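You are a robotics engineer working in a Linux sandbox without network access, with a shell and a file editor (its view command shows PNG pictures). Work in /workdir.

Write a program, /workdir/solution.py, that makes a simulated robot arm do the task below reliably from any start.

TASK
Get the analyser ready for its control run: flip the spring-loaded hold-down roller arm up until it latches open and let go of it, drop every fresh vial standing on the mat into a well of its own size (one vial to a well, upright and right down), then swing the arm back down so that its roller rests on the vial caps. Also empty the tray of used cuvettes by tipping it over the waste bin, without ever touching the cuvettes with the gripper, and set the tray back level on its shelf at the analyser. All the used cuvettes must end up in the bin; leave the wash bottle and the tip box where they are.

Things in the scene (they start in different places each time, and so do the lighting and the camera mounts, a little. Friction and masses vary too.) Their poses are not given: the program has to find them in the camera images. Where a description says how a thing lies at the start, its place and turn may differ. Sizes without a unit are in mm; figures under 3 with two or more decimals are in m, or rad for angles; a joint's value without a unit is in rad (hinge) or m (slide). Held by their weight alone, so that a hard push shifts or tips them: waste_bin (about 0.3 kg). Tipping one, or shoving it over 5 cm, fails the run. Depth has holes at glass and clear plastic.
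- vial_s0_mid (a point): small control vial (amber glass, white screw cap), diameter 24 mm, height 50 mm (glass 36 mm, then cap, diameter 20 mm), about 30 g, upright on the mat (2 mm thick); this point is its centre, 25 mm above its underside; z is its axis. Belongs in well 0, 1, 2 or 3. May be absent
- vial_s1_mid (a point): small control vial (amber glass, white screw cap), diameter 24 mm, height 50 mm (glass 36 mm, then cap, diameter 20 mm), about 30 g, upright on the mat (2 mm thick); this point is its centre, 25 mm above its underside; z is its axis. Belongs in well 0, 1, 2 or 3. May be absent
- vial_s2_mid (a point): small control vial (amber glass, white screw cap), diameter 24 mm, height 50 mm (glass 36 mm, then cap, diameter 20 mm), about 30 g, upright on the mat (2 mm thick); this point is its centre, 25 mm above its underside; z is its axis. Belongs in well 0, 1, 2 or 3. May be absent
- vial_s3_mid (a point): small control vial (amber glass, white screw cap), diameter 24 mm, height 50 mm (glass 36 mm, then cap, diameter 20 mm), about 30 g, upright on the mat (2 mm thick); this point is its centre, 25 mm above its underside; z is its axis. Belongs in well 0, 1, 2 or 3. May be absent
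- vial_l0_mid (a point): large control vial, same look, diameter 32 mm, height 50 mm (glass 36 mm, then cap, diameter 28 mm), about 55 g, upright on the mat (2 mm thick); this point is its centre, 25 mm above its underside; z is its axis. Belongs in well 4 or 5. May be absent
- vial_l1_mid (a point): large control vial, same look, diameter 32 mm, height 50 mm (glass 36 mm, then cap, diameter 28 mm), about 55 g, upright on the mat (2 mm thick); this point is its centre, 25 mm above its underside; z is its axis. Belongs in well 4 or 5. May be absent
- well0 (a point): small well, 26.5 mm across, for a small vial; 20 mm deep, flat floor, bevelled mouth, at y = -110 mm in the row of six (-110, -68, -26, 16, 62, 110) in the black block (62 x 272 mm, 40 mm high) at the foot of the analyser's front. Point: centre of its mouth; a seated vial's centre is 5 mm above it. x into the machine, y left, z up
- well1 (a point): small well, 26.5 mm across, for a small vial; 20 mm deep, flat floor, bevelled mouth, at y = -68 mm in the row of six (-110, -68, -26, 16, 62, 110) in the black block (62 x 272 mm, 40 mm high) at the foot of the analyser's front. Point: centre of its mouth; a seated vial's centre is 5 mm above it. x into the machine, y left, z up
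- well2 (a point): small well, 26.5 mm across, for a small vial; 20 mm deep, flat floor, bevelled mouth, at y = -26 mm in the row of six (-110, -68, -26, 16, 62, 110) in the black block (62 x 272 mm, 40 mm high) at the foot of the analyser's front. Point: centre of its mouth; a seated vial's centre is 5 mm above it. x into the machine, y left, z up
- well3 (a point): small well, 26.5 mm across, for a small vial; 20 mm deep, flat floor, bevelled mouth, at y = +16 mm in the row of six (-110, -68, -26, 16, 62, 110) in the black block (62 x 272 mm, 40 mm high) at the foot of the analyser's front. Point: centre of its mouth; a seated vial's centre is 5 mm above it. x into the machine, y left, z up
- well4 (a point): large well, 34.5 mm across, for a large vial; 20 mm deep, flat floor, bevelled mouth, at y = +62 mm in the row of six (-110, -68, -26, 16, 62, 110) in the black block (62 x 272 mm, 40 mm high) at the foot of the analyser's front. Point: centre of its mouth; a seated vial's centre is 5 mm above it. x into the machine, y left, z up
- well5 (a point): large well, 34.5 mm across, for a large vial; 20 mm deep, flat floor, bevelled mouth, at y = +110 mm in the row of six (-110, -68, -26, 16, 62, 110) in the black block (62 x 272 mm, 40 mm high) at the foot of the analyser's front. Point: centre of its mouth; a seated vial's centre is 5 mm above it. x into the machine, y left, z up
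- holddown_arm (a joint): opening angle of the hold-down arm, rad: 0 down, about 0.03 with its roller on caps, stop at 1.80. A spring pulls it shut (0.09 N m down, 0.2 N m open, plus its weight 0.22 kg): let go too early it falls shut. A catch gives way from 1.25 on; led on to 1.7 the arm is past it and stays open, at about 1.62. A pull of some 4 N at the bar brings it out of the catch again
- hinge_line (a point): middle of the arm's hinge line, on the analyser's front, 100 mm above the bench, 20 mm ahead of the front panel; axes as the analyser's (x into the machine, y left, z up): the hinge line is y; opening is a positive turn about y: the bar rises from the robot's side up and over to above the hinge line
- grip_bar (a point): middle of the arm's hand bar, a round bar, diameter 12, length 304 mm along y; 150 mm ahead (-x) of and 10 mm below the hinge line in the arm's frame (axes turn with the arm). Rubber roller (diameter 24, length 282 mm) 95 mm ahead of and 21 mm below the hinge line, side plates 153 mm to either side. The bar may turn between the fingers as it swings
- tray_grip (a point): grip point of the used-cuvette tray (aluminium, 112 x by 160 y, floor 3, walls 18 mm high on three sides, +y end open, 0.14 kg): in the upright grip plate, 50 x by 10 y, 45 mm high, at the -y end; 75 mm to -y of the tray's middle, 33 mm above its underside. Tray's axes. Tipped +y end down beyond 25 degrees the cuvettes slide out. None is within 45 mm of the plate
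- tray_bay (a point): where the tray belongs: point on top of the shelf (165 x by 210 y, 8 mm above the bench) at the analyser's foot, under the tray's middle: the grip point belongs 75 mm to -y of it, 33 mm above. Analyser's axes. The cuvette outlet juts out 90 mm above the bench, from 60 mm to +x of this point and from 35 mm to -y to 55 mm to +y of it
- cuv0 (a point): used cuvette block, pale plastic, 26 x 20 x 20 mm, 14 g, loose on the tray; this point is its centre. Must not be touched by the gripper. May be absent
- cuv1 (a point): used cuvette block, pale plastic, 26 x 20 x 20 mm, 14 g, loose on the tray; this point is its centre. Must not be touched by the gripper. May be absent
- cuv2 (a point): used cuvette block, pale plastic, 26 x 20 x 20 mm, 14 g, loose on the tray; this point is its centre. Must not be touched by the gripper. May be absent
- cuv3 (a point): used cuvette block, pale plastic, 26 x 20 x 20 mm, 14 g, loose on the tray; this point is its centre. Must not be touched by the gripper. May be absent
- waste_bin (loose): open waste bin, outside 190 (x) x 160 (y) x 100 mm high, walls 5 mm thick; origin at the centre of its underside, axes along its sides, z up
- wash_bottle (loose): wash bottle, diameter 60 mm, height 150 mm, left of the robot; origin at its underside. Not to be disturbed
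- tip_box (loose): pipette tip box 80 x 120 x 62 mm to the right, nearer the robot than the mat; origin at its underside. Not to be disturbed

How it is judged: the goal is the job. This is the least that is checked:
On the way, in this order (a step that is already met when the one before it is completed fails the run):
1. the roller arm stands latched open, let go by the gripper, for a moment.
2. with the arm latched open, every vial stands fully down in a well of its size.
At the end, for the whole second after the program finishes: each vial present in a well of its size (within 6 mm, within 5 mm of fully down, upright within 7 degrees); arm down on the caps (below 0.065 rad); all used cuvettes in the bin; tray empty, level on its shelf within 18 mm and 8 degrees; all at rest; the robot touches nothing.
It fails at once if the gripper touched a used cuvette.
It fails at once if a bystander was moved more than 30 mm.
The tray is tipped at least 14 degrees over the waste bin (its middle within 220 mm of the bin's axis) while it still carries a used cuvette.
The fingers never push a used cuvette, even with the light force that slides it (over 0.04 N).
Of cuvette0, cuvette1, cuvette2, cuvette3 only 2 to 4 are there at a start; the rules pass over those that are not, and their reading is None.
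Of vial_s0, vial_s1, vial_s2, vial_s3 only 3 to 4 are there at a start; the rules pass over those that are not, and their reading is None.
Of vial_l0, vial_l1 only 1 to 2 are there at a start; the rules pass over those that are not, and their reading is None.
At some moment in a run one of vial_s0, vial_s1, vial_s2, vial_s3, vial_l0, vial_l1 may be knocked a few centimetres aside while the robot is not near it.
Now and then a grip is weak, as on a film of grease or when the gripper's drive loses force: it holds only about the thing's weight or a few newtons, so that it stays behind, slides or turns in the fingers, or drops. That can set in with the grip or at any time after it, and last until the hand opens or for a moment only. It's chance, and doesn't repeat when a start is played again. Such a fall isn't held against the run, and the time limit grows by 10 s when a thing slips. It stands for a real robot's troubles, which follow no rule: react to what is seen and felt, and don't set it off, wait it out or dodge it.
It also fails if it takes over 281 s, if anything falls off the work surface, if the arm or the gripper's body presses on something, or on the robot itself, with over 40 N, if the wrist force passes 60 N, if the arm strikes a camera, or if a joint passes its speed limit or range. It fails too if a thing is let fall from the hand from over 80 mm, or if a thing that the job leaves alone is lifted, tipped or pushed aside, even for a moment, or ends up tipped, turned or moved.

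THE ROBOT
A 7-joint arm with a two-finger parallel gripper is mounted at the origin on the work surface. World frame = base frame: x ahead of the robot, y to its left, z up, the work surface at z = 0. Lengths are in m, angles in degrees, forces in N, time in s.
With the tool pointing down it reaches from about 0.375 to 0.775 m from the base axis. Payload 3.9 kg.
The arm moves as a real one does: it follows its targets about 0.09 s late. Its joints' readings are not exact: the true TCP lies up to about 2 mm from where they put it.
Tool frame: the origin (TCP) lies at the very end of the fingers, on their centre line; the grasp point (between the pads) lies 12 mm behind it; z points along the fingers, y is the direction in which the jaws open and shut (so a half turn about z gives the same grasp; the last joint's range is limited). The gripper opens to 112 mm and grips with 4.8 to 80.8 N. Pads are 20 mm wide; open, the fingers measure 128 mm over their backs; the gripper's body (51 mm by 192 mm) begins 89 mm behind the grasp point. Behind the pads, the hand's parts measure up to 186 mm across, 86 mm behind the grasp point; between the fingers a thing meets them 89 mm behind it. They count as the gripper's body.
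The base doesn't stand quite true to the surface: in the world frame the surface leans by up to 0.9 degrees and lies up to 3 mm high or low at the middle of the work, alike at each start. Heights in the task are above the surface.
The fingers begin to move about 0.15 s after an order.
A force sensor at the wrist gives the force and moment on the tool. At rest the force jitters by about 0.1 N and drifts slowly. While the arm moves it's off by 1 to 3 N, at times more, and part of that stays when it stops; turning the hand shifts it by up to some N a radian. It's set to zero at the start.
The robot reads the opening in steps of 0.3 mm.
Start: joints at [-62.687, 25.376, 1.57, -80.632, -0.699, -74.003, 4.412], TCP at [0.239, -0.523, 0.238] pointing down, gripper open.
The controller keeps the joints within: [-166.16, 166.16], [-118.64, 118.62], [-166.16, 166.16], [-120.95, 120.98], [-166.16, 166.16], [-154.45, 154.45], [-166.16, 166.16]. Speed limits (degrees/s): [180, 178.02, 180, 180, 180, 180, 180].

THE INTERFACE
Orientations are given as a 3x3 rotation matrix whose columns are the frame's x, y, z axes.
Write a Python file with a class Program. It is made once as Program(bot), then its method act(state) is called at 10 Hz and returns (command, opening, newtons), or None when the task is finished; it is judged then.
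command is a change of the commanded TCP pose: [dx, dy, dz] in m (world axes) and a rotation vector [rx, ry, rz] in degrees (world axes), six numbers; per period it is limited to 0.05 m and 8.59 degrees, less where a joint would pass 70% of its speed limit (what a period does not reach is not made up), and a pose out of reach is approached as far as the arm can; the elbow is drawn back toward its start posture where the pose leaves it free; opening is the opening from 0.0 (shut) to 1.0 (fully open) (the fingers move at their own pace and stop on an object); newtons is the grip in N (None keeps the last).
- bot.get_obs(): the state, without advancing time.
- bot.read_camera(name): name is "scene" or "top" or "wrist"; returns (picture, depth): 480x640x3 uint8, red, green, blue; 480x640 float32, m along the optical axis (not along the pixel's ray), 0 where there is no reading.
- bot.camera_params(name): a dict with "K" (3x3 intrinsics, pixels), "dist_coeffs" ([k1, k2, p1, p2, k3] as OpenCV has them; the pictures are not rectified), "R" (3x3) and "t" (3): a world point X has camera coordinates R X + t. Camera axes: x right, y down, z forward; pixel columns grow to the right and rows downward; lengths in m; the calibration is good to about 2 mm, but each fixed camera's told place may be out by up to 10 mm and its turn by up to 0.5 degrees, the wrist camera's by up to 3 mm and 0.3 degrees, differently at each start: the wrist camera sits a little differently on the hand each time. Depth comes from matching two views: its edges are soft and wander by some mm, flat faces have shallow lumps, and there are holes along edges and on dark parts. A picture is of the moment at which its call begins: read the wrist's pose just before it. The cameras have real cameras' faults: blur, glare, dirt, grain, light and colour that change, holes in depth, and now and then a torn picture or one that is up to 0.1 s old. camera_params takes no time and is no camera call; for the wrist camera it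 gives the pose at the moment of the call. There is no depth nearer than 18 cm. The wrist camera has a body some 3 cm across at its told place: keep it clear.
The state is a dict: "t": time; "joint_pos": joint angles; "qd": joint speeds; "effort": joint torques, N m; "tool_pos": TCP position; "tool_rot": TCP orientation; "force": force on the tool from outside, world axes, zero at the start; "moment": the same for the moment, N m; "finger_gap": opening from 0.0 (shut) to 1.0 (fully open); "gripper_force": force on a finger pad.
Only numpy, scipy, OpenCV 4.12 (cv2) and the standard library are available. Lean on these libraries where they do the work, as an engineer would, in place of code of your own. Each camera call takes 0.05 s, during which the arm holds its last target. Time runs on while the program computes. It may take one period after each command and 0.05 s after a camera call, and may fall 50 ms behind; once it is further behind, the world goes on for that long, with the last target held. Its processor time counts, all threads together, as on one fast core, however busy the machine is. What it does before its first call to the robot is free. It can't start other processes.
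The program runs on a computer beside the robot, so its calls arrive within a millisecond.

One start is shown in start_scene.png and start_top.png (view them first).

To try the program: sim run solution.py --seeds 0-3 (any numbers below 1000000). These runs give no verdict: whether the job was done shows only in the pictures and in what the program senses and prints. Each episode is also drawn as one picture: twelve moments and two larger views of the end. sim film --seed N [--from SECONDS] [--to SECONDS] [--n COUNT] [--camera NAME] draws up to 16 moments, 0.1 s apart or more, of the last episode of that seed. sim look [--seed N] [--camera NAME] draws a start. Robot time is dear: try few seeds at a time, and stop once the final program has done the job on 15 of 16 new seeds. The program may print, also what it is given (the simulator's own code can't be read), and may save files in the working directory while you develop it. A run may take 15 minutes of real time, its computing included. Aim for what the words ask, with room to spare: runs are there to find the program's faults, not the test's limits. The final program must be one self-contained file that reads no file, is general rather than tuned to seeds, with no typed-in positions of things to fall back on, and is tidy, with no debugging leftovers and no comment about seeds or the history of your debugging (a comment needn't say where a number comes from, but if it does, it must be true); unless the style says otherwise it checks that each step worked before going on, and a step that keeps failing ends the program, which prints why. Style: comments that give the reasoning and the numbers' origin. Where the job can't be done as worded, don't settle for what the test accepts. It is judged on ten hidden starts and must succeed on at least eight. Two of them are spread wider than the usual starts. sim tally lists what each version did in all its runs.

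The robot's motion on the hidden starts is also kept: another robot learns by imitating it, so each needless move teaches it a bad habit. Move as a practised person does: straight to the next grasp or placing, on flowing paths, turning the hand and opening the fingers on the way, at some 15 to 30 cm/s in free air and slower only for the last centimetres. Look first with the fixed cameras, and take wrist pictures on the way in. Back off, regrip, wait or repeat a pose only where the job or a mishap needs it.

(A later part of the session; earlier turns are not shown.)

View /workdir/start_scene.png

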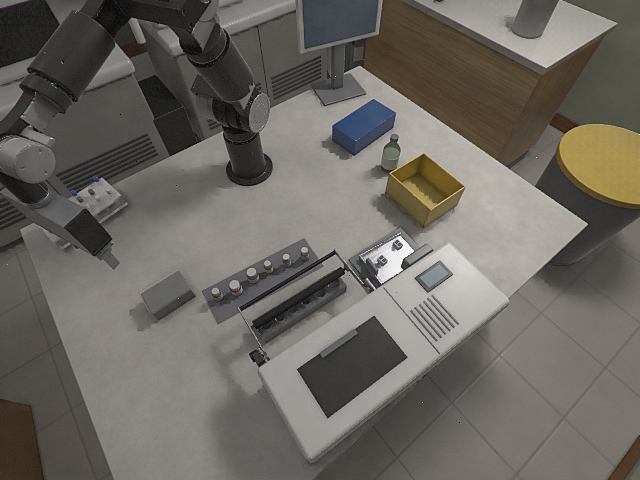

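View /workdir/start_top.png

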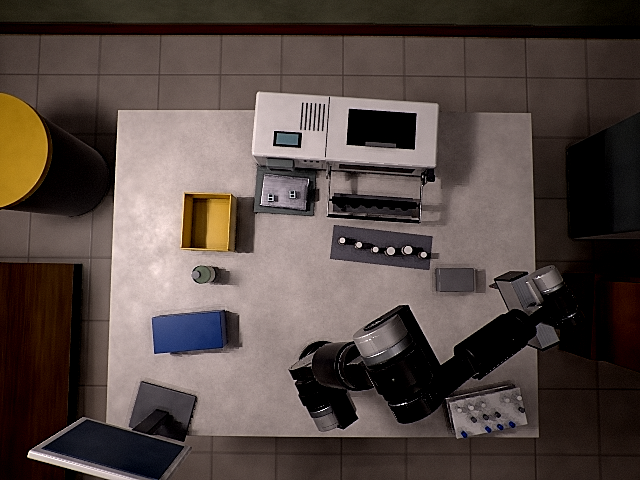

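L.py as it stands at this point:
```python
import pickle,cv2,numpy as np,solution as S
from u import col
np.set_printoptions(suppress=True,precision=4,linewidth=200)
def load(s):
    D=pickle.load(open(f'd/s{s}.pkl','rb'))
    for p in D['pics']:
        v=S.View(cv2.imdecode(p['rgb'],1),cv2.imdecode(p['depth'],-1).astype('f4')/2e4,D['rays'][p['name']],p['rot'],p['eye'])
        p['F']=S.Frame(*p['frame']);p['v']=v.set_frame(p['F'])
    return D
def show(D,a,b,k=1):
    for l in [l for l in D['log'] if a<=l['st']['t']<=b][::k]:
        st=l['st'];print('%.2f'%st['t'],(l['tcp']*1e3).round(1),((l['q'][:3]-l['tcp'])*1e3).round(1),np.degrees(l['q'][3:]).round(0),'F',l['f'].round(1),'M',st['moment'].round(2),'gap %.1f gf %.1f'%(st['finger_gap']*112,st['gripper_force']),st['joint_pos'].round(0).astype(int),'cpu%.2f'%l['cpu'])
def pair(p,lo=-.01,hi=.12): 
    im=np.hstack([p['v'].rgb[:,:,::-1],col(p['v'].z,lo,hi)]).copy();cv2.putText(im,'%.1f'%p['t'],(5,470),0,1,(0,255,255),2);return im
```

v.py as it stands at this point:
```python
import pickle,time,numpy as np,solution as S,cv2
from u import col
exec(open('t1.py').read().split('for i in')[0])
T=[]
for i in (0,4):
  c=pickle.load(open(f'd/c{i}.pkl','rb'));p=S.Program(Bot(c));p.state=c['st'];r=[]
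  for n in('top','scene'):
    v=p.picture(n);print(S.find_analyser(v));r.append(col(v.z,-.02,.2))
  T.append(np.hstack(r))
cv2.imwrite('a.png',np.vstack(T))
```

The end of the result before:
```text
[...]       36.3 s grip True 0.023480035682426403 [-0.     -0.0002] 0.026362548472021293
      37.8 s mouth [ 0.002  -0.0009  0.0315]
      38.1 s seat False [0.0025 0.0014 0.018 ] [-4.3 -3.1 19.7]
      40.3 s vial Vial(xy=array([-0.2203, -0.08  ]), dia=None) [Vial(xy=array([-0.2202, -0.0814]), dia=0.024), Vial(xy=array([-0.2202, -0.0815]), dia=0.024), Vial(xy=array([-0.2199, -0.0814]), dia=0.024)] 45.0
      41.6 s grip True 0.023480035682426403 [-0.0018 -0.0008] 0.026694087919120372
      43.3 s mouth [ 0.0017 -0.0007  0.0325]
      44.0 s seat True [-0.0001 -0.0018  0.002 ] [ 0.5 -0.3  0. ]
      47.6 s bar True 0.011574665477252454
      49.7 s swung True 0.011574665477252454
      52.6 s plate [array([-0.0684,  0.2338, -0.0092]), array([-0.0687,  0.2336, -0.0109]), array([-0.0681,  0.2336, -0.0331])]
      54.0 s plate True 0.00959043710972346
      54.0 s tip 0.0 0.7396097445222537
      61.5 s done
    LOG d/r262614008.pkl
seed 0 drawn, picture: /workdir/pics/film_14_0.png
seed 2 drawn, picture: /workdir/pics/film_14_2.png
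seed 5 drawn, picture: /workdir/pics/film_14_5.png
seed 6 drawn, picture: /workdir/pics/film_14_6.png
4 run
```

```bash
cd /workdir; cat > v.py <<'E'
from L import *
D=load(0);show(D,3.3,7.0);print();show(D,22,25.5);print();show(D,43,46.5,2);print();show(D,49.5,58.5,2)
D6=load(6);print();show(D6,30.8,33.6)
P=[p for p in D['pics'] if p['name']=='wrist']
print([round(p['t'],1) for p in P])
cv2.imwrite('a.png',np.vstack([pair(P[i]) for i in (5,15,19)]))
E
python3 v.py
```

View /workdir/a.png

```text
3.30 [-150.6   -0.4   84.7] [ 0.6  0.4 -9.7] [-90.   0.  -0.] F [ 2.9 -1.2 -0.6] M [-0.05 -0.07 -0.  ] gap 40.0 gf 0.0 [ -16   29    2 -100    0  -50   80] cpu0.00
3.40 [-150.5   -0.7   77.9] [ 0.5  0.7 -2.9] [-90.   0.  -0.] F [ 2.5 -1.3 -0.4] M [-0.05 -0.08 -0.  ] gap 40.0 gf 0.0 [ -16   30    2 -101    0  -49   80] cpu0.00
3.50 [-150.4   -1.1   75.6] [ 0.4  1.1 -0.6] [-90.   0.  -0.] F [ 2.6 -0.9 -0.3] M [-0.06 -0.07  0.  ] gap 40.0 gf 0.0 [ -16   30    1 -101    0  -49   80] cpu0.00
3.60 [-150.4   -0.7   75.6] [ 0.4  0.7 -0.6] [-90.   0.  -0.] F [ 2.4 -0.8 -0.1] M [-0.04 -0.07 -0.  ] gap 37.4 gf 0.0 [ -16   30    1 -101    0  -49   80] cpu0.00
3.70 [-150.6   -0.4   75.6] [ 0.6  0.4 -0.6] [-90.   0.  -0.] F [ 2.6 -0.9 -0.1] M [-0.04 -0.07 -0.  ] gap 26.5 gf 0.0 [ -16   30    1 -101    0  -49   80] cpu0.00
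3.80 [-150.7   -0.3   75.7] [ 0.7  0.3 -0.7] [-90.   0.  -0.] F [ 2.7 -1.  -0.2] M [-0.04 -0.08 -0.  ] gap 14.2 gf 0.0 [ -16   30    1 -101    0  -49   79] cpu0.00
3.90 [-150.8   -0.2   75.7] [ 0.8  0.2 -0.7] [-90.   0.  -0.] F [ 3.7 -1.8 -0.7] M [-0.19 -0.29 -0.  ] gap 11.6 gf 15.0 [ -16   30    1 -101    0  -48   79] cpu0.00
4.00 [-150.9   -0.2   75.8] [0.8 0.2 0.5] [-90.   0.  -0.] F [ 4.1 -1.8 -0.8] M [-0.28 -0.43 -0.01] gap 11.6 gf 15.0 [ -16   30    1 -101    0  -48   79] cpu0.00
4.10 [-150.9   -0.2   75.9] [0.6 0.2 4.4] [-90.   0.  -0.] F [ 4.6 -2.4 -1.1] M [-0.37 -0.45 -0.01] gap 11.6 gf 15.0 [ -16   30    1 -101    0  -48   79] cpu0.00
4.20 [-150.9   -0.2   76.3] [ 0.5  0.2 10.4] [-90.   0.  -0.] F [ 3.5 -1.9 -2.3] M [-0.27 -0.19 -0.01] gap 11.6 gf 15.0 [ -16   30    1 -101    0  -49   79] cpu0.00
4.30 [-151.    -0.2   78.5] [ 1.1  0.2 17. ] [-90.   0.  -0.] F [ 5.9 -2.9 -3.8] M [-0.49 -0.53 -0.02] gap 11.6 gf 15.0 [ -16   30    1 -100    0  -49   79] cpu0.00
4.40 [-151.2   -0.1   85.6] [ 2.4  0.1 20.9] [-90.   0.  -0.] F [ 4.7 -2.7 -4.1] M [-0.47 -0.38  0.  ] gap 11.6 gf 15.0 [ -16   30    1 -100    1  -50   79] cpu0.00
4.50 [-150.8   -0.1   96.5] [ 4.5  0.1 22.8] [-90.   0.  -0.] F [ 4.1 -2.6 -4. ] M [-0.38 -0.11 -0.01] gap 11.6 gf 15.0 [-15  29   0 -99   1 -52  79] cpu0.00
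4.60 [-149.5   -0.   109.3] [ 7.2  0.  24.2] [-90.   0.  -0.] F [ 2.7 -1.7 -3.6] M [-0.27  0.21 -0.02] gap 11.6 gf 15.0 [-15  28   0 -98   1 -53  79] cpu0.00
4.70 [-146.8    0.   123. ] [10.6 -0.  25.5] [-90.   0.  -0.] F [ 2.  -0.1 -3.2] M [ 0.27  0.17 -0.01] gap 11.6 gf 15.0 [-15  27   0 -97   1 -55  79] cpu0.00
4.80 [-142.7    0.   137.4] [14.7 -0.  26.3] [-90.   0.  -0.] F [ 2.1  3.8 -4.2] M [ 1.06  0.08 -0.01] gap 11.6 gf 15.0 [-15  27   0 -96   1 -57  79] cpu0.00
4.90 [-136.8    0.1  152.5] [19.1 -0.1 26. ] [-90.   0.  -0.] F [ 1.8  4.6 -3.2] M [ 1.28  0.27 -0.  ] gap 11.6 gf 15.0 [-15  26   1 -94   1 -60  79] cpu0.00
5.00 [-128.9    0.3  167.8] [23.5 -0.3 24.4] [-90.   0.  -0.] F [-0.7 -1.1 -2.6] M [0.12 0.89 0.04] gap 11.6 gf 15.0 [-15  26   1 -91   1 -63  80] cpu0.00
5.10 [-117.2    0.4  185. ] [25.6 -0.4 19.2] [-90.   0.  -0.] F [ 0.3 -1.8 -4.2] M [-0.19  0.4   0.02] gap 11.6 gf 15.0 [-15  26   1 -88   0 -65  80] cpu0.00
5.20 [-102.7    0.6  201.3] [26.1 -0.6 13. ] [-90.   0.  -0.] F [ 3.4 -5.3 -5.6] M [-0.78  0.05  0.01] gap 11.6 gf 15.0 [-15  27   2 -85   0 -67  80] cpu0.00
5.30 [-88.7   0.7 213.5] [27.4 -0.7  8.8] [-90.   0.  -0.] F [ 3.2 -6.2 -5.2] M [-1.15  0.27  0.  ] gap 11.6 gf 15.0 [-15  27   2 -82   0 -70  81] cpu0.00
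5.40 [-74.4   0.8 223.2] [28.2 -0.8  4.8] [-90.   0.  -0.] F [-0.1 -5.5 -3.1] M [-1.07  0.7   0.  ] gap 11.6 gf 15.0 [-15  29   3 -78  -1 -72  81] cpu0.00
5.50 [-59.6   0.9 231.1] [27.7 -0.9  0.8] [-90.   0.  -0.] F [-1.6 -5.9  1.1] M [-0.92  1.04  0.02] gap 11.6 gf 15.0 [-16  30   3 -74  -1 -75  82] cpu0.00
5.60 [-45.7   1.1 236.8] [26.6 -1.1 -2.7] [-90.   0.  -0.] F [-4.9 -4.9  2.5] M [-0.76  1.79  0.01] gap 11.6 gf 15.0 [-16  32   4 -71  -2 -77  82] cpu0.00
5.70 [-31.6   1.1 240.9] [23.5 -1.1 -5.3] [-90.   0.  -0.] F [-2.9 -4.4  7.7] M [-0.63  1.47 -0.  ] gap 11.6 gf 15.0 [-16  33   5 -68  -2 -78  83] cpu0.00
5.80 [-17.9   1.2 243.3] [18.6 -1.2 -7.4] [-90.   0.  -0.] F [ 0.5 -5.   2.9] M [-0.87  0.8  -0.03] gap 11.6 gf 15.0 [-16  35   5 -65  -2 -80  83] cpu0.00
5.90 [ -6.9   1.3 244. ] [14.1 -1.3 -8.4] [-90.   0.  -0.] F [ 1.8 -6.3  2.2] M [-1.    0.47 -0.05] gap 11.6 gf 15.0 [-16  36   6 -62  -3 -81  84] cpu0.00
6.00 [  1.3   1.3 244. ] [ 9.8 -1.3 -8.6] [-90.   0.  -0.] F [ 1.  -4.5  3.2] M [-0.87  0.77 -0.05] gap 11.6 gf 15.0 [-16  37   6 -60  -3 -82  84] cpu0.00
6.10 [  8.1   1.4 243.4] [ 4.4 -1.4 -7.4] [-90.   0.  -0.] F [ 1.8 -3.6  9.5] M [-0.76  0.45 -0.04] gap 11.6 gf 15.0 [-16  38   6 -59  -3 -82  84] cpu0.00
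6.20 [ 12.    1.4 242.9] [ 0.5 -1.4 -7. ] [-90.   0.  -0.] F [ 2.  -4.1  8.5] M [-0.73  0.39 -0.05] gap 11.6 gf 15.0 [-16  38   7 -58  -4 -83  84] cpu0.00
6.30 [ 12.8   1.4 242.9] [-0.3 -1.4 -6.9] [-90.   0.  -0.] F [ 1.4 -4.2  6.8] M [-0.69  0.51 -0.05] gap 11.6 gf 15.0 [-16  39   7 -58  -4 -83  84] cpu0.00
6.40 [ 12.9   1.7 242.7] [-0.4 -1.7 -6.7] [-90.   0.  -0.] F [ 2.9 -1.6  0.8] M [-0.23  0.19 -0.01] gap 14.6 gf 1.0 [-16  39   7 -58  -4 -83  84] cpu0.00
6.50 [ 13.1   2.7 241.3] [-0.6 -2.7 -5.4] [-90.   0.  -0.] F [ 2.4 -0.7  1.3] M [-0.05  0.22 -0.01] gap 25.1 gf 1.0 [-16  39   7 -58  -4 -83  84] cpu0.00
6.60 [ 13.    2.4 239.7] [-0.5 -2.4 -3.7] [-90.   0.  -0.] F [ 2.5 -0.9  1.4] M [ 0.16  0.24 -0.03] gap 37.4 gf 1.1 [-16  39   7 -58  -4 -83  84] cpu0.00
6.70 [ 12.9   1.2 238.5] [-0.4 -1.2  0.7] [-90.   0.  -0.] F [ 3.3 -0.8 -0. ] M [-0.04 -0.08  0.  ] gap 45.0 gf 0.0 [-16  39   7 -58  -4 -83  84] cpu0.00
6.80 [ 12.8   0.4 238. ] [-0.3 -0.4 11. ] [-90.   0.  -0.] F [ 2.7 -0.8 -0. ] M [-0.04 -0.06  0.  ] gap 46.0 gf 0.0 [-16  39   7 -58  -4 -83  84] cpu0.00
6.90 [ 11.6  -0.1 240.3] [ 0.9  0.1 24.8] [-90.   0.  -0.] F [ 2.2 -1.1  0.3] M [-0.05 -0.06  0.01] gap 46.0 gf 0.0 [-16  39   7 -58  -4 -83  84] cpu0.00
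7.00 [ 11.7  -0.4 249.5] [-1.6  0.4 28.4] [-89.   0.  -0.] F [ 2.7 -0.9 -0.6] M [-0.06 -0.06 -0.01] gap 46.0 gf 0.0 [-16  39   7 -56  -4 -85  84] cpu0.00

22.00 [-209.2 -130.6  141.9] [  3.3   1.9 -16.5] [-0.  0. 10.] F [-6.6 -2.3 -0.2] M [-0.08  0.41  0.04] gap 44.0 gf 0.0 [ -32   21   -2 -105    9  -47  -35] cpu0.09
22.15 [-208.6 -131.4  132.6] [  4.7   2.7 -18.1] [-0.  0. 10.] F [-6.3 -2.4 -0.8] M [-0.07  0.37  0.04] gap 44.0 gf 0.0 [ -32   22   -2 -105    9  -45  -35] cpu0.10
22.30 [-207.1 -131.5  123.2] [  6.3   2.8 -25.2] [-0.  0. 10.] F [-6.1 -2.1 -0.1] M [-0.07  0.39  0.02] gap 44.0 gf 0.0 [ -32   23   -2 -105    9  -44  -35] cpu0.00
22.40 [-203.7 -131.1  112.1] [  6.3   2.4 -32.1] [-0.  0. 10.] F [-6.6 -2.1 -0.2] M [-0.07  0.39  0.05] gap 41.3 gf 0.0 [ -32   24   -2 -106    9  -43  -35] cpu0.00
22.50 [-200.6 -130.5   95.2] [  6.4   1.8 -32.9] [-0.  0. 10.] F [-6.3 -2.7 -0.4] M [-0.08  0.4   0.04] gap 35.1 gf 0.0 [ -32   25   -1 -106   10  -40  -36] cpu0.00
22.60 [-197.6 -130.3   76.9] [  5.6   1.5 -27.6] [-0.  0. 10.] F [-7.3 -2.4 -0.5] M [-0.07  0.42  0.04] gap 34.1 gf 0.0 [ -32   27   -1 -107   10  -38  -36] cpu0.00
22.70 [-194.9 -129.8   59.8] [  4.8   1.  -21.3] [-0.  0. 10.] F [-6.  -2.3 -1.3] M [-0.08  0.41  0.04] gap 34.1 gf 0.0 [ -32   29   -1 -107   10  -36  -36] cpu0.00
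22.80 [-192.6 -129.4   46.8] [  4.1   0.7 -16.9] [-0.  0. 10.] F [-6.2 -2.1 -1.5] M [-0.05  0.4   0.03] gap 34.1 gf 0.0 [ -32   30   -1 -107   10  -34  -36] cpu0.00
22.90 [-190.3 -129.2   36.7] [ 2.3  0.4 -9.7] [-0.  0. 10.] F [-6.2 -2.2 -1. ] M [-0.07  0.4   0.04] gap 34.1 gf 0.0 [ -32   31    0 -108   10  -33  -36] cpu0.00
23.00 [-188.9 -128.8   29.5] [ 0.9  0.  -2.5] [-0.  0. 10.] F [-6.5 -3.1 -1.2] M [-0.1   0.41  0.04] gap 34.1 gf 0.0 [ -32   32    0 -108   10  -32  -36] cpu0.00
23.10 [-188.4 -128.7   27.2] [ 0.4 -0.  -0.2] [-0.  0. 10.] F [-6.4 -3.1 -1.1] M [-0.11  0.42  0.02] gap 34.1 gf 0.0 [ -32   32    0 -108   10  -32  -36] cpu0.00
23.20 [-188.  -128.3   27.2] [-0.1 -0.4 -0.2] [-0.  0. 10.] F [-6.6 -2.8 -0.9] M [-0.08  0.42  0.03] gap 31.4 gf 0.0 [ -32   32    0 -108   10  -32  -36] cpu0.00
23.30 [-187.7 -127.9   27.2] [-0.3 -0.9 -0.2] [-0.  0. 10.] F [-6.3 -2.7 -0.8] M [-0.11  0.43  0.04] gap 23.5 gf 15.0 [ -32   32    0 -108   10  -32  -36] cpu0.00
23.40 [-187.6 -127.6   27.2] [-0.4 -1.1  3.2] [-0.  0. 10.] F [-6.3 -2.8 -0.7] M [-0.1   0.42  0.04] gap 23.5 gf 15.0 [ -32   32    0 -108   10  -32  -36] cpu0.00
23.50 [-187.5 -127.4   27.2] [-0.5 -1.3 13.4] [-0.  0. 10.] F [-6.3 -2.7 -0.8] M [-0.11  0.42  0.03] gap 23.5 gf 15.0 [ -32   32    0 -108   10  -32  -36] cpu0.00
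23.60 [-189.  -125.6   28.8] [ 1.  -3.2 28.7] [-0.  0. 10.] F [-5.7 -3.  -2.4] M [-0.13  0.44  0.04] gap 23.5 gf 15.0 [ -32   32    0 -108   10  -33  -36] cpu0.00
23.70 [-189.3 -123.1   39.7] [ 1.3 -5.7 41.1] [-0.  0. 10.] F [-7.4 -2.3 -1.8] M [-0.06  0.44  0.04] gap 23.5 gf 15.0 [ -32   31    0 -107   10  -34  -36] cpu0.00
23.80 [-188.  -124.3   59.2] [ 4.5 -1.5 40.9] [-0.  0. 10.] F [-5.5 -2.2 -2.2] M [-0.11  0.44  0.05] gap 23.5 gf 15.0 [ -32   29   -1 -107   10  -37  -36] cpu0.00
23.90 [-186.3 -124.5   82.1] [16.   7.3 27.1] [-0.  0. 10.] F [-6.3 -2.7 -1.1] M [-0.13  0.47  0.04] gap 23.5 gf 15.0 [ -31   27   -1 -105   10  -39  -35] cpu0.00
24.00 [-179.2 -121.4  100.6] [29.5 17.6  9.4] [-0.  0. 10.] F [-7.6 -4.   0.1] M [-0.16  0.51  0.02] gap 23.5 gf 15.0 [ -30   26   -1 -104    9  -42  -33] cpu0.00
24.10 [-164.5 -112.9  110.3] [37.8 24.1 -0.3] [-0.  0. 10.] F [-6.8 -2.5  0.1] M [-0.13  0.47  0.03] gap 23.5 gf 15.0 [ -29   26   -1 -102    8  -43  -31] cpu0.00
24.20 [-144.  -101.4  114.4] [36.6 25.  -6.1] [-0.  0. 10.] F [-6.4 -2.9 -0.7] M [-0.11  0.46  0.02] gap 23.5 gf 15.0 [ -27   27   -1 -100    8  -44  -28] cpu0.00
24.30 [-122.2  -87.2  114. ] [ 26.   18.2 -15.1] [-0.  0. 10.] F [-5.4 -2.5 -1.4] M [-0.07  0.39  0.06] gap 23.5 gf 15.0 [-24  28  -1 -98   7 -44 -25] cpu0.00
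24.40 [-104.5  -74.6  110.2] [  9.9   6.6 -23.1] [-0.  0. 10.] F [-5.1 -2.  -0.5] M [-0.03  0.27  0.04] gap 23.5 gf 15.0 [-23  29  -1 -97   6 -45 -23] cpu0.00
24.50 [-96.3 -67.8  99.5] [  1.8  -0.2 -22.2] [-0.  0. 10.] F [-5.8 -2.2 -1.6] M [0.01 0.38 0.05] gap 23.5 gf 15.0 [-22  31  -1 -96   6 -44 -22] cpu0.00
24.60 [-92.1 -68.4  88.3] [ -2.4   0.4 -18.3] [-0.  0. 10.] F [-5.6 -2.8 -0.6] M [-0.09  0.38  0.04] gap 23.5 gf 15.0 [-22  32   0 -96   6 -43 -22] cpu0.00
24.70 [-92.5 -68.5  77.9] [ -2.1   0.5 -11.6] [-0.  0. 10.] F [-6.8 -2.7 -1.9] M [-0.09  0.45  0.04] gap 23.5 gf 15.0 [-22  33   0 -97   6 -41 -22] cpu0.00
24.80 [-93.7 -67.7  70.3] [-0.8 -0.3 -7.6] [-0.  0. 10.] F [-6.7 -2.1 -1.6] M [-0.07  0.44  0.03] gap 23.5 gf 15.0 [-22  33   0 -97   6 -41 -22] cpu0.00
24.90 [-93.7 -67.3  66.3] [-0.9 -0.7 -7.2] [-0.  0. 10.] F [-6.4 -2.6 -1.3] M [-0.09  0.44  0.05] gap 23.5 gf 15.0 [-22  34   0 -97   6 -40 -22] cpu0.00
25.00 [-92.4 -68.1  64.5] [-2.2  0.1 -5.3] [-0.  0. 10.] F [-9.3 -4.2 16.3] M [-0.21  0.49 -0.01] gap 23.5 gf 15.1 [-22  34   0 -97   6 -40 -22] cpu0.00
25.10 [-91.5 -69.1  63. ] [-3.   1.1 -3.9] [-0.  0. 10.] F [-6.1 -4.7  0.5] M [-0.52  0.62 -0.03] gap 23.5 gf 14.9 [-22  34   0 -97   6 -39 -22] cpu0.00
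25.20 [-93.4 -68.5  60.6] [-1.1  0.5 -1.5] [-0.  0. 10.] F [-6.3 -3.2 -1.1] M [-0.12  0.45  0.04] gap 26.1 gf 0.0 [-22  34   0 -97   6 -39 -22] cpu0.00
25.30 [-93.6 -67.5  59.8] [-1.7 -0.5  2.7] [-0.  0. 10.] F [-6.2 -2.8 -1. ] M [-0.07  0.4   0.04] gap 31.4 gf 0.0 [-22  34   0 -97   6 -39 -22] cpu0.01
25.40 [-93.8 -68.1  59.8] [-3.4  0.1 12.8] [-0.  0. 10.] F [-6.  -2.9 -0.9] M [-0.09  0.41  0.03] gap 31.7 gf 0.0 [-22  34   0 -97   6 -39 -22] cpu0.00
25.50 [-96.5 -68.3  60.8] [-4.1  0.3 28.7] [-0.  0. 10.] F [-5.9 -2.7 -2. ] M [-0.08  0.41  0.04] gap 34.7 gf 0.0 [-22  34   0 -97   6 -40 -22] cpu0.00

43.05 [ -2.9   0.8 258.4] [  0.3  -0.8 -19.8] [-90.   0.  -0.] F [ 3.4 -0.4  0.1] M [-0.04 -0.09 -0.01] gap 46.0 gf 0.0 [ -8  41 -10 -54   7 -86  78] cpu0.00
43.25 [ -2.6   0.4 239.2] [-0.  -0.4 -3.9] [-90.   0.  -0.] F [ 3.  -0.9 -0.5] M [-0.03 -0.1   0.  ] gap 46.0 gf 0.0 [ -9  41  -9 -57   7 -83  78] cpu0.00
43.45 [ -2.4  -0.3 234. ] [-0.2  0.3  1.3] [-90.   0.  -0.] F [ 2.9 -0.7 -0.2] M [-0.05 -0.08  0.01] gap 43.3 gf 0.0 [ -9  41  -8 -57   6 -83  79] cpu0.00
43.65 [ -2.5  -0.4 231.5] [-0.1  0.4  3.8] [-90.   0.  -0.] F [ 2.7 -0.8 -0.4] M [-0.05 -0.1  -0.02] gap 20.2 gf 0.0 [-10  41  -7 -57   5 -83  79] cpu0.00
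43.85 [ -2.9  -0.4 232.2] [-1.   0.4  3.1] [-90.   0.  -0.] F [  3.4  -2.6 -13. ] M [-0.43 -0.26 -0.  ] gap 11.6 gf 15.0 [-10  40  -6 -58   4 -83  79] cpu0.00
44.05 [ -4.7  -0.4 232.3] [-9.6  0.4  1.9] [-90.   0.  -0.] F [  6.8  -4.8 -21.3] M [-0.74 -0.87 -0.  ] gap 11.6 gf 15.0 [-11  40  -5 -59   4 -82  80] cpu0.00
44.25 [-16.3  -0.4 231.9] [-17.3   0.4  -2.3] [-90.   0.  -0.] F [  7.2  -4.2 -22.9] M [-0.75 -0.81 -0.02] gap 11.6 gf 15.0 [-11  38  -4 -61   4 -81  80] cpu0.00
44.45 [-35.2  -0.4 229.2] [-24.2   0.4  -8.4] [-90.   0.  -0.] F [  5.   -8.  -14.6] M [-1.81 -0.54 -0.06] gap 11.6 gf 15.0 [-11  36  -4 -66   3 -78  79] cpu0.00
44.65 [-60.6  -0.8 221.4] [-26.9   0.8 -16.8] [-90.   0.  -0.] F [ 5.9 -1.4 -6.4] M [ 0.06 -0.72 -0.04] gap 11.6 gf 15.0 [-11  33  -5 -73   3 -75  79] cpu0.00
44.85 [-88.8  -1.1 206.1] [-24.7   1.1 -24.6] [-90.   0.  -0.] F [ 2.6  4.3 -0.5] M [ 0.97 -0.3   0.01] gap 11.6 gf 15.0 [-11  30  -5 -79   4 -71  78] cpu0.00
45.05 [-114.1   -1.6  182.6] [-18.9   1.6 -29.2] [-90.   0.  -0.] F [2.6 1.4 0.4] M [ 0.71 -0.21 -0.02] gap 11.6 gf 15.0 [-11  28  -6 -86   4 -66  77] cpu0.00
45.25 [-132.6   -1.9  154.6] [-11.8   1.9 -29.5] [-90.   0.  -0.] F [ 1.9 -0.1 -0.9] M [ 0.07 -0.12 -0.03] gap 11.6 gf 15.0 [-11  28  -6 -91   4 -61  77] cpu0.00
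45.45 [-142.1   -2.2  131.5] [ -7.    2.2 -29.9] [-90.   0.  -0.] F [ 0.2 -4.3 -0.6] M [-0.57  0.33 -0.05] gap 11.6 gf 15.0 [-11  28  -6 -95   4 -57  76] cpu0.00
45.65 [-147.9   -2.4  106.7] [ -2.2   2.4 -20.4] [-90.   0.  -0.] F [-1.  -2.1 -1. ] M [-0.31  0.6  -0.02] gap 11.6 gf 15.0 [-11  30  -6 -97   4 -53  76] cpu0.00
45.85 [-149.7   -2.5   87.9] [-0.4  2.5 -6.9] [-90.   0.  -0.] F [-0.  -6.  -1.1] M [-1.03  0.56  0.02] gap 11.6 gf 15.0 [-11  31  -6 -98   4 -51  76] cpu0.00
46.05 [-149.8   -2.5   83.1] [-0.3  2.5 -2.1] [-90.   0.  -0.] F [-0.9 -8.  -1.3] M [-1.49  0.69  0.02] gap 11.6 gf 15.0 [-11  31  -5 -98   4 -51  76] cpu0.00
46.25 [-148.1    0.4   82.4] [-2.  -0.4 -1.4] [-90.   0.  -0.] F [ 3.2 -0.8  0. ] M [-0.05 -0.11 -0.01] gap 25.1 gf 0.0 [-12  31  -5 -98   4 -51  76] cpu0.00
46.45 [-148.7    0.1   81.9] [-1.4 -0.1 12.9] [-90.   0.  -0.] F [ 2.9 -0.9 -0.3] M [-0.07 -0.1  -0.01] gap 35.7 gf 0.0 [-12  31  -5 -98   4 -51  76] cpu0.00

49.50 [-73.3 236.1  54.2] [  4.5   0.4 -21.1] [ 1.  0. 10.] F [-6.3 -3.6 -1.3] M [-0.1   0.43  0.04] gap 28.1 gf 0.0 [   5   32    7 -102   -9  -37   20] cpu0.00
49.70 [-69.3 235.9  30.2] [  2.8   0.6 -10.2] [ 1.  0. 10.] F [-6.  -3.3 -0.3] M [-0.08  0.42  0.04] gap 28.1 gf 0.0 [   6   35    6 -102   -9  -34   20] cpu0.00
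49.90 [-69.2 235.1  18.1] [2.7 1.4 1.9] [ 1.  0. 10.] F [-6.6 -3.3 -1.5] M [-0.11  0.49  0.02] gap 28.1 gf 0.0 [   7   36    5 -102   -9  -33   20] cpu0.00
50.10 [-67.  236.1  19.8] [0.6 0.4 0.2] [ 1.  0. 10.] F [-5.5 -2.5 -1. ] M [-0.08  0.39  0.03] gap 14.6 gf 0.0 [   7   36    5 -102   -8  -33   20] cpu0.00
50.30 [-66.4 236.4  20.4] [-0.1  0.1  3. ] [ 1.  0. 10.] F [-5.9 -2.8 -3.4] M [-0.23  0.52  0.04] gap 9.6 gf 70.0 [   7   36    4 -101   -7  -33   19] cpu0.01
50.50 [-67.2 236.5  22. ] [-8.6 -0.  25.7] [ 1.  0. 10.] F [-6.3 -2.9 -4.4] M [-0.21  0.52  0.04] gap 9.6 gf 70.0 [   8   36    4 -101   -7  -33   19] cpu0.00
50.70 [-75.1 237.3  49.4] [-23.3  -0.8  29.7] [ 1.  0. 10.] F [-5.  -2.3 -2. ] M [-0.21  0.34  0.03] gap 9.6 gf 70.0 [   8   33    3 -102   -6  -35   18] cpu0.00
50.90 [-95.8 237.4  83.7] [-5.7 -0.9 34.5] [ 1.  0. 10.] F [-6.5 -2.4 -2.4] M [-0.17  0.38  0.03] gap 9.6 gf 70.0 [   9   28    3 -103   -5  -38   18] cpu0.00
51.10 [-102.1  237.2  119.8] [-13.3  12.9  18.8] [ 1.  0. 10.] F [-6.1 -3.5 -3.4] M [-0.29  0.41  0.02] gap 9.6 gf 70.0 [   9   25    2 -102   -4  -43   17] cpu0.00
51.30 [-115.   253.9  140. ] [-31.1  25.9  -2.1] [ 1.  0. 10.] F [-4.3 -3.4 -0.3] M [-0.27  0.32  0.01] gap 9.6 gf 70.0 [  12   22    2 -103   -4  -45   19] cpu0.00
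51.50 [-149.3  285.   138.2] [-27.8  24.9  -1.2] [ 1.  0. 10.] F [-6.1 -2.3 -3.4] M [-0.2   0.49  0.04] gap 9.6 gf 70.0 [  17   20    1 -106   -4  -44   24] cpu0.00
51.70 [-180.4  315.1  137.5] [-27.6  24.8  -1.3] [ 1.  0. 10.] F [-6.7 -3.6 -2.4] M [-0.23  0.52  0.03] gap 9.6 gf 70.0 [  23   19    0 -109   -5  -43   30] cpu0.00
51.90 [-211.5  345.1  136.8] [-27.5  24.9  -1.3] [ 0.  0. 10.] F [-6.7 -2.7 -3.3] M [-0.22  0.5   0.04] gap 9.6 gf 70.0 [  29   17   -1 -111   -6  -43   37] cpu0.00
52.10 [-242.6  375.1  136. ] [-27.4  24.9  -1.4] [ 0. -0. 10.] F [-6.1 -2.3 -3. ] M [-0.19  0.52  0.03] gap 9.6 gf 70.0 [  35   16   -1 -113   -7  -43   43] cpu0.00
52.30 [-272.5  406.4  135.7] [-22.5  19.    4.1] [ 0. -2. 10.] F [-5.8 -2.9 -2.6] M [-0.18  0.46  0.03] gap 9.6 gf 70.0 [  41   15   -1 -114   -9  -43   50] cpu0.00
52.50 [-297.2  426.1  143.7] [ 1.   3.8 11.4] [-0. -9. 10.] F [-7.1 -3.1 -3.3] M [-0.06  0.63  0.04] gap 9.6 gf 70.0 [  46   16   -1 -113  -12  -47   57] cpu0.00
52.70 [-298.2  432.2  159.6] [ 2.   2.8 10.1] [  0. -16.  10.] F [-6.4 -2.7 -3.8] M [0.05 0.53 0.02] gap 9.6 gf 70.0 [  50   18   -1 -108  -15  -56   61] cpu0.00
52.90 [-296.9  435.1  174.3] [0.6 6.8 9.3] [ -0. -22.  10.] F [-6.  -3.9 -4. ] M [ 0.2   0.49 -0.02] gap 9.6 gf 70.0 [  52   21   -1 -102  -18  -65   64] cpu0.00
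53.10 [-296.3  441.3  188.2] [0.1 9.3 8.3] [ -0. -29.  10.] F [-6.7 -3.4 -3.7] M [ 0.36  0.48 -0.05] gap 9.6 gf 70.0 [ 55  25  -1 -96 -20 -73  65] cpu0.00
53.30 [-296.4  450.4  201.1] [0.1 8.9 5.9] [ -0. -34.  10.] F [-6.3 -4.2 -4.4] M [ 0.53  0.44 -0.06] gap 9.6 gf 70.0 [ 57  29   0 -91 -22 -82  66] cpu0.00
53.50 [-296.8  459.3  209. ] [ 0.5  1.2 -0.5] [ -0. -35.  10.] F [-6.7 -3.7 -5. ] M [ 0.74  0.44 -0.06] gap 9.6 gf 70.0 [ 58  32   0 -86 -24 -88  66] cpu0.00
53.70 [-297.8  462.   209.3] [ 1.5 -1.5 -0.8] [ -0. -35.  10.] F [-6.4 -4.2 -5. ] M [ 0.71  0.47 -0.11] gap 9.6 gf 70.0 [ 59  33   0 -85 -24 -89  66] cpu0.00
53.90 [-296.1  460.6  209.6] [-0.2 -0.1 -1.1] [ -0. -35.  10.] F [-6.2 -4.7 -4.4] M [ 0.67  0.44 -0.1 ] gap 9.6 gf 70.0 [ 59  33  -1 -85 -24 -89  66] cpu0.00
54.10 [-295.2  459.9  209.7] [-1.1  0.6 -1.2] [ -0. -35.  10.] F [-5.8 -4.4 -4.4] M [ 0.66  0.42 -0.08] gap 9.6 gf 70.0 [ 59  34  -1 -85 -24 -89  66] cpu0.00
54.35 [-295.8  460.5  208.5] [-0.4 -4.7 -4.7] [ -0. -32.  10.] F [-6.5 -3.9 -3.8] M [ 0.65  0.47 -0.11] gap 9.6 gf 70.0 [ 60  34  -2 -85 -23 -88  65] cpu0.00
54.55 [-297.9  459.   197.5] [  2.9 -17.8  -7.7] [ -0. -22.  10.] F [-6.6 -3.5 -5.2] M [ 0.7   0.49 -0.07] gap 9.6 gf 70.0 [ 59  31  -3 -88 -22 -83  65] cpu0.00
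54.75 [-295.1  443.1  185.4] [ 25.3 -31.8  -6.3] [ -0. -15.  10.] F [-8.4 -3.2 -3.8] M [ 0.39  0.59 -0.09] gap 9.6 gf 70.0 [ 57  25  -4 -96 -18 -71  63] cpu0.00
54.95 [-267.3  412.   177.5] [ 36.1 -37.3  -5.6] [ -0. -11.  10.] F [-6.8 -3.4 -4. ] M [ 0.21  0.52 -0.01] gap 9.6 gf 70.0 [  52   21   -6 -101  -16  -62   57] cpu0.00
55.15 [-228.3  375.5  169.1] [ 35.7 -37.3  -4.4] [-0. -8. 10.] F [-5.9 -4.4 -4.1] M [0.1  0.48 0.  ] gap 9.6 gf 70.0 [  45   21   -8 -103  -14  -57   48] cpu0.00
55.35 [-190.3  338.5  163.5] [ 36.3 -36.9  -5.9] [ 0. -4. 10.] F [-5.8 -3.9 -3. ] M [0.08 0.48 0.03] gap 9.6 gf 70.0 [  37   21   -8 -103  -10  -52   39] cpu0.00
55.55 [-152.3  297.3  157.5] [ 33.7 -29.6  -7.7] [-0. -1. 10.] F [-5.9 -3.2 -3.6] M [-0.1   0.49  0.03] gap 9.6 gf 70.0 [  28   22   -8 -102   -6  -49   29] cpu0.00
55.75 [-118.4  264.5  147.9] [ 10.4 -15.7 -30.8] [-0.  0. 10.] F [-4.9 -3.  -1.9] M [-0.21  0.34  0.01] gap 9.6 gf 70.0 [  20   24   -6 -100   -1  -47   20] cpu0.00
55.95 [-104.4  247.3  115.6] [  7.1  -8.9 -45. ] [-0.  0. 10.] F [-6.4 -3.2 -1.5] M [-0.17  0.47  0.04] gap 9.6 gf 70.0 [  17   27   -5 -101    0  -42   16] cpu0.00
56.15 [-96.7 237.8  69.6] [ 20.    0.2 -22.3] [-0.  0. 10.] F [-7.9 -4.3 -4. ] M [-0.23  0.65  0.04] gap 9.6 gf 70.0 [  15   31   -5 -102    1  -37   15] cpu0.00
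56.35 [-77.8 238.   45.1] [  4.8  -0.  -17.1] [-0.  0. 10.] F [-4.5 -2.2 -3. ] M [-0.17  0.38  0.03] gap 9.6 gf 70.0 [  14   35   -4 -100    1  -36   14] cpu0.00
56.55 [-72.3 238.8  27.8] [-0.7 -0.8 -5.8] [-0.  0. 10.] F [-5.3 -2.7 -3.2] M [-0.14  0.5   0.02] gap 9.6 gf 70.0 [  13   37   -4 -100    1  -34   14] cpu0.00
56.75 [-71.1 238.7  23.1] [-1.9 -0.7 -3.1] [-0.  0. 10.] F [-6.1 -2.9 -2.3] M [-0.17  0.49  0.03] gap 9.6 gf 70.0 [  13   37   -4 -100    1  -33   14] cpu0.00
56.95 [-72.3 238.2  20.4] [-0.7 -0.2 -0.4] [-0.  0. 10.] F [-6.4 -2.8 -0.5] M [-0.1   0.41  0.03] gap 12.6 gf 0.0 [  13   37   -4 -100    1  -33   14] cpu0.00
57.15 [-72.2 238.1  20.4] [-1.3 -0.1  2.5] [-0.  0. 10.] F [-6.5 -2.7 -0.7] M [-0.08  0.43  0.03] gap 27.4 gf 0.0 [  13   37   -4 -100    1  -33   14] cpu0.00
57.35 [-74.2 237.6  20.9] [-3.4  0.4 25.4] [-0.  0. 10.] F [-5.9 -2.8 -1.9] M [-0.08  0.41  0.06] gap 28.1 gf 0.0 [  13   37   -4 -100    1  -33   14] cpu0.00
57.55 [-81.  237.5  46.2] [-4.6  0.5 45.2] [-0.  0. 10.] F [-5.9 -3.2 -0.7] M [-0.09  0.4   0.04] gap 28.1 gf 0.0 [  13   34   -4 -100    1  -36   14] cpu0.00
57.75 [-89.9 237.9  91.4] [-1.8  0.1 35.1] [-0.  0. 10.] F [-6.3 -2.4 -0.7] M [-0.08  0.37  0.04] gap 28.1 gf 0.0 [  14   30   -4 -100    1  -41   15] cpu0.00
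57.95 [-94.8 238.6 125.4] [ 1.  -0.6 12.7] [-0.  0. 10.] F [-6.3 -2.7 -0.6] M [-0.1   0.42  0.05] gap 28.1 gf 0.0 [ 14  27  -4 -99   1 -45  15] cpu0.00
58.15 [-93.9 238.  136.9] [ 0.1 -0.   1.3] [-0.  0. 10.] F [-6.6 -2.6 -0.1] M [-0.1   0.41  0.03] gap 28.1 gf 0.0 [ 14  26  -4 -98   0 -46  15] cpu0.00

30.88 [-199.5 -189.2   27. ] [ 0.2 -0.1 -0. ] [-0.  0. 10.] F [-4. -1.  0.] M [-0.04  0.33 -0.1 ] gap 23.5 gf 15.0 [ -30   31   -4 -110   15  -32  -44] cpu0.00
30.98 [-199.4 -189.1   27. ] [ 0.1 -0.1  3.3] [-0.  0. 10.] F [-4.3 -1.   1.1] M [-0.1   0.34 -0.1 ] gap 23.5 gf 15.0 [ -30   31   -4 -110   15  -32  -44] cpu0.00
31.07 [-199.4 -189.1   27. ] [ 0.1 -0.1 13.1] [-0.  0. 10.] F [-4.9 -1.   1.4] M [-0.1   0.35 -0.11] gap 23.5 gf 15.0 [ -30   31   -4 -110   15  -32  -44] cpu0.00
31.18 [-200.8 -188.    29. ] [ 1.5 -1.3 27.5] [-0.  0. 10.] F [-3.7 -1.4 -1.9] M [-0.03  0.33 -0.1 ] gap 23.5 gf 15.0 [ -30   31   -4 -110   15  -32  -44] cpu0.00
31.27 [-202.8 -186.5   39.4] [ 3.4 -2.7 39.9] [-0.  0. 10.] F [-4.3 -0.3 -2.1] M [-0.    0.38 -0.08] gap 23.5 gf 15.0 [ -30   30   -4 -109   14  -34  -43] cpu0.00
31.38 [-201.9 -187.9   58.1] [ 5.5  2.2 40.8] [-0.  0. 10.] F [-4.7 -0.8 -1. ] M [-0.04  0.33 -0.1 ] gap 23.5 gf 15.0 [ -29   28   -5 -109   14  -36  -42] cpu0.00
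31.48 [-200.6 -188.    80.5] [13.8 13.4 28.3] [-0.  0. 10.] F [-5.1 -2.   0. ] M [-0.06  0.37 -0.1 ] gap 23.5 gf 15.0 [ -29   26   -5 -108   13  -39  -41] cpu0.00
31.57 [-195.6 -184.1   99.1] [24.1 27.2 10.9] [-0.  0. 10.] F [-5.4 -2.7 -0.4] M [-0.12  0.39 -0.14] gap 23.5 gf 15.0 [ -28   25   -5 -107   12  -41  -40] cpu0.00
31.68 [-184.8 -172.5  108. ] [30.9 36.1  2. ] [-0.  0. 10.] F [-4.3 -1.1 -0.2] M [-0.08  0.34 -0.1 ] gap 23.5 gf 15.0 [ -26   24   -6 -106   12  -42  -37] cpu0.00
31.77 [-169.8 -155.4  111.2] [33.6 39.6 -1.2] [-0.  0. 10.] F [-5.  -1.7 -0.8] M [-0.04  0.35 -0.11] gap 23.5 gf 15.0 [ -23   24   -6 -105   11  -42  -34] cpu0.00
31.88 [-152.3 -136.4  113.4] [33.7 41.  -3.4] [-0.  0. 10.] F [-4.2 -1.3  0.3] M [-0.02  0.35 -0.11] gap 23.5 gf 15.0 [ -20   24   -6 -104   10  -42  -30] cpu0.00
31.98 [-134.4 -116.   113.7] [30.2 37.3 -5.7] [-0.  0. 10.] F [-4.3 -0.8 -0.9] M [ 0.01  0.33 -0.08] gap 23.5 gf 15.0 [ -17   25   -5 -103    9  -42  -27] cpu0.00
32.08 [-117.2  -96.1  113.2] [ 21.1  26.9 -14.9] [-0.  0. 10.] F [-2.7  0.4  0.8] M [ 0.01  0.29 -0.07] gap 23.5 gf 15.0 [ -15   26   -5 -102    9  -42  -23] cpu0.00
32.17 [-105.   -79.9  109.4] [  9.9  11.9 -22.6] [-0.  0. 10.] F [-3.9  1.1 -0.1] M [ 0.1   0.29 -0.09] gap 23.5 gf 15.0 [ -13   27   -5 -101    8  -42  -21] cpu0.00
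32.27 [-97.6 -71.5  99.4] [  2.5   3.5 -22.3] [-0.  0. 10.] F [-4.3 -0.3 -0.7] M [ 0.1   0.31 -0.08] gap 23.5 gf 15.0 [ -12   28   -5 -101    8  -41  -20] cpu0.00
32.38 [-93.1 -70.5  88.6] [ -2.    2.5 -18.6] [-0.  0. 10.] F [-6.3  0.4 10.7] M [ 0.3  -0.17 -0.03] gap 23.5 gf 15.0 [ -12   29   -4 -101    8  -40  -20] cpu0.00
32.48 [-88.2 -71.4  82. ] [ -6.9   3.4 -15.7] [-0.  0. 10.] F [-1.6 -3.6 25.8] M [-0.64 -1.24 -0.27] gap 23.5 gf 15.3 [ -12   30   -4 -102    8  -38  -20] cpu0.00
32.58 [-86.2 -71.5  77.4] [ -8.9   3.5 -14.7] [-0.  0. 10.] F [-0.9 -5.6 29. ] M [-1.02 -1.61 -0.32] gap 23.8 gf 15.3 [ -12   30   -4 -102    8  -38  -20] cpu0.00
32.67 [-85.2 -70.8  74.2] [ -9.9   2.8 -15.1] [-0.  0. 10.] F [ 0.5 -5.3 29.4] M [-0.99 -1.85 -0.37] gap 23.8 gf 15.4 [ -12   30   -4 -102    8  -37  -20] cpu0.00
32.77 [-84.2 -69.5  70.9] [-10.9   1.5 -15.4] [-0.  0. 10.] F [ 2.  -1.7 26.2] M [-0.28 -2.12 -0.26] gap 23.8 gf 15.2 [ -12   31   -4 -102    8  -37  -20] cpu0.00
32.88 [-84.  -68.9  67.2] [-11.1   0.9 -15.2] [-0.  0. 10.] F [ 2.8 -1.1 25.9] M [-0.21 -2.27 -0.23] gap 23.8 gf 15.2 [ -12   31   -4 -102    8  -36  -20] cpu0.00
32.98 [-83.8 -68.7  63.5] [-11.3   0.7 -15.1] [-0.  0. 10.] F [ 3.5 -1.8 24. ] M [-0.26 -2.4  -0.23] gap 23.8 gf 15.2 [ -12   31   -3 -102    8  -36  -20] cpu0.00
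33.08 [-82.8 -68.9  60.4] [-12.3   0.9 -12. ] [-0.  0. 10.] F [ 4.3 -2.1 36.1] M [-0.   -2.87 -0.18] gap 23.8 gf 21.7 [ -12   32   -3 -103    8  -35  -20] cpu0.00
33.17 [-81.1 -69.7  59.1] [-14.    1.7 -10.7] [-0.  0. 10.] F [ 4.6 -4.2 32.1] M [-0.53 -2.81 -0.29] gap 23.5 gf 23.2 [ -12   32   -3 -103    8  -35  -20] cpu0.00
33.27 [-82.9 -69.3  57.5] [-12.2   1.3  -9.1] [-0.  0. 10.] F [ 5.4 -2.7 11.6] M [-0.25 -1.67 -0.23] gap 26.5 gf 5.9 [ -12   32   -3 -103    8  -35  -20] cpu0.00
33.38 [-90.5 -66.3  52. ] [-5.1 -1.7 -0.5] [-0.  0. 10.] F [-5.  -0.7 -0.5] M [ 0.01  0.4  -0.09] gap 31.4 gf 0.0 [ -12   32   -3 -103    8  -35  -20] cpu0.02
33.48 [-93.2 -65.9  50.3] [-4.1 -2.1 10.6] [-0.  0. 10.] F [-3.7 -0.4  0. ] M [-0.01  0.28 -0.07] gap 31.7 gf 0.0 [ -12   32   -3 -103    8  -35  -20] cpu0.00
33.58 [-97.6 -66.5  50.2] [-2.6 -1.5 26.3] [-0.  0. 10.] F [-4.5 -0.5 -1. ] M [-0.03  0.34 -0.09] gap 34.7 gf 0.0 [ -12   32   -3 -103    8  -36  -20] cpu0.00
[0.0, 2.4, 2.5, 2.6, 8.8, 8.9, 9.1, 10.4, 10.6, 10.8, 16.8, 16.9, 17.1, 21.9, 22.0, 22.1, 26.5, 26.6, 26.8, 31.6, 31.7, 31.9, 36.8, 37.0, 37.1, 48.5, 48.7, 48.9, 54.2, 58.2]
```

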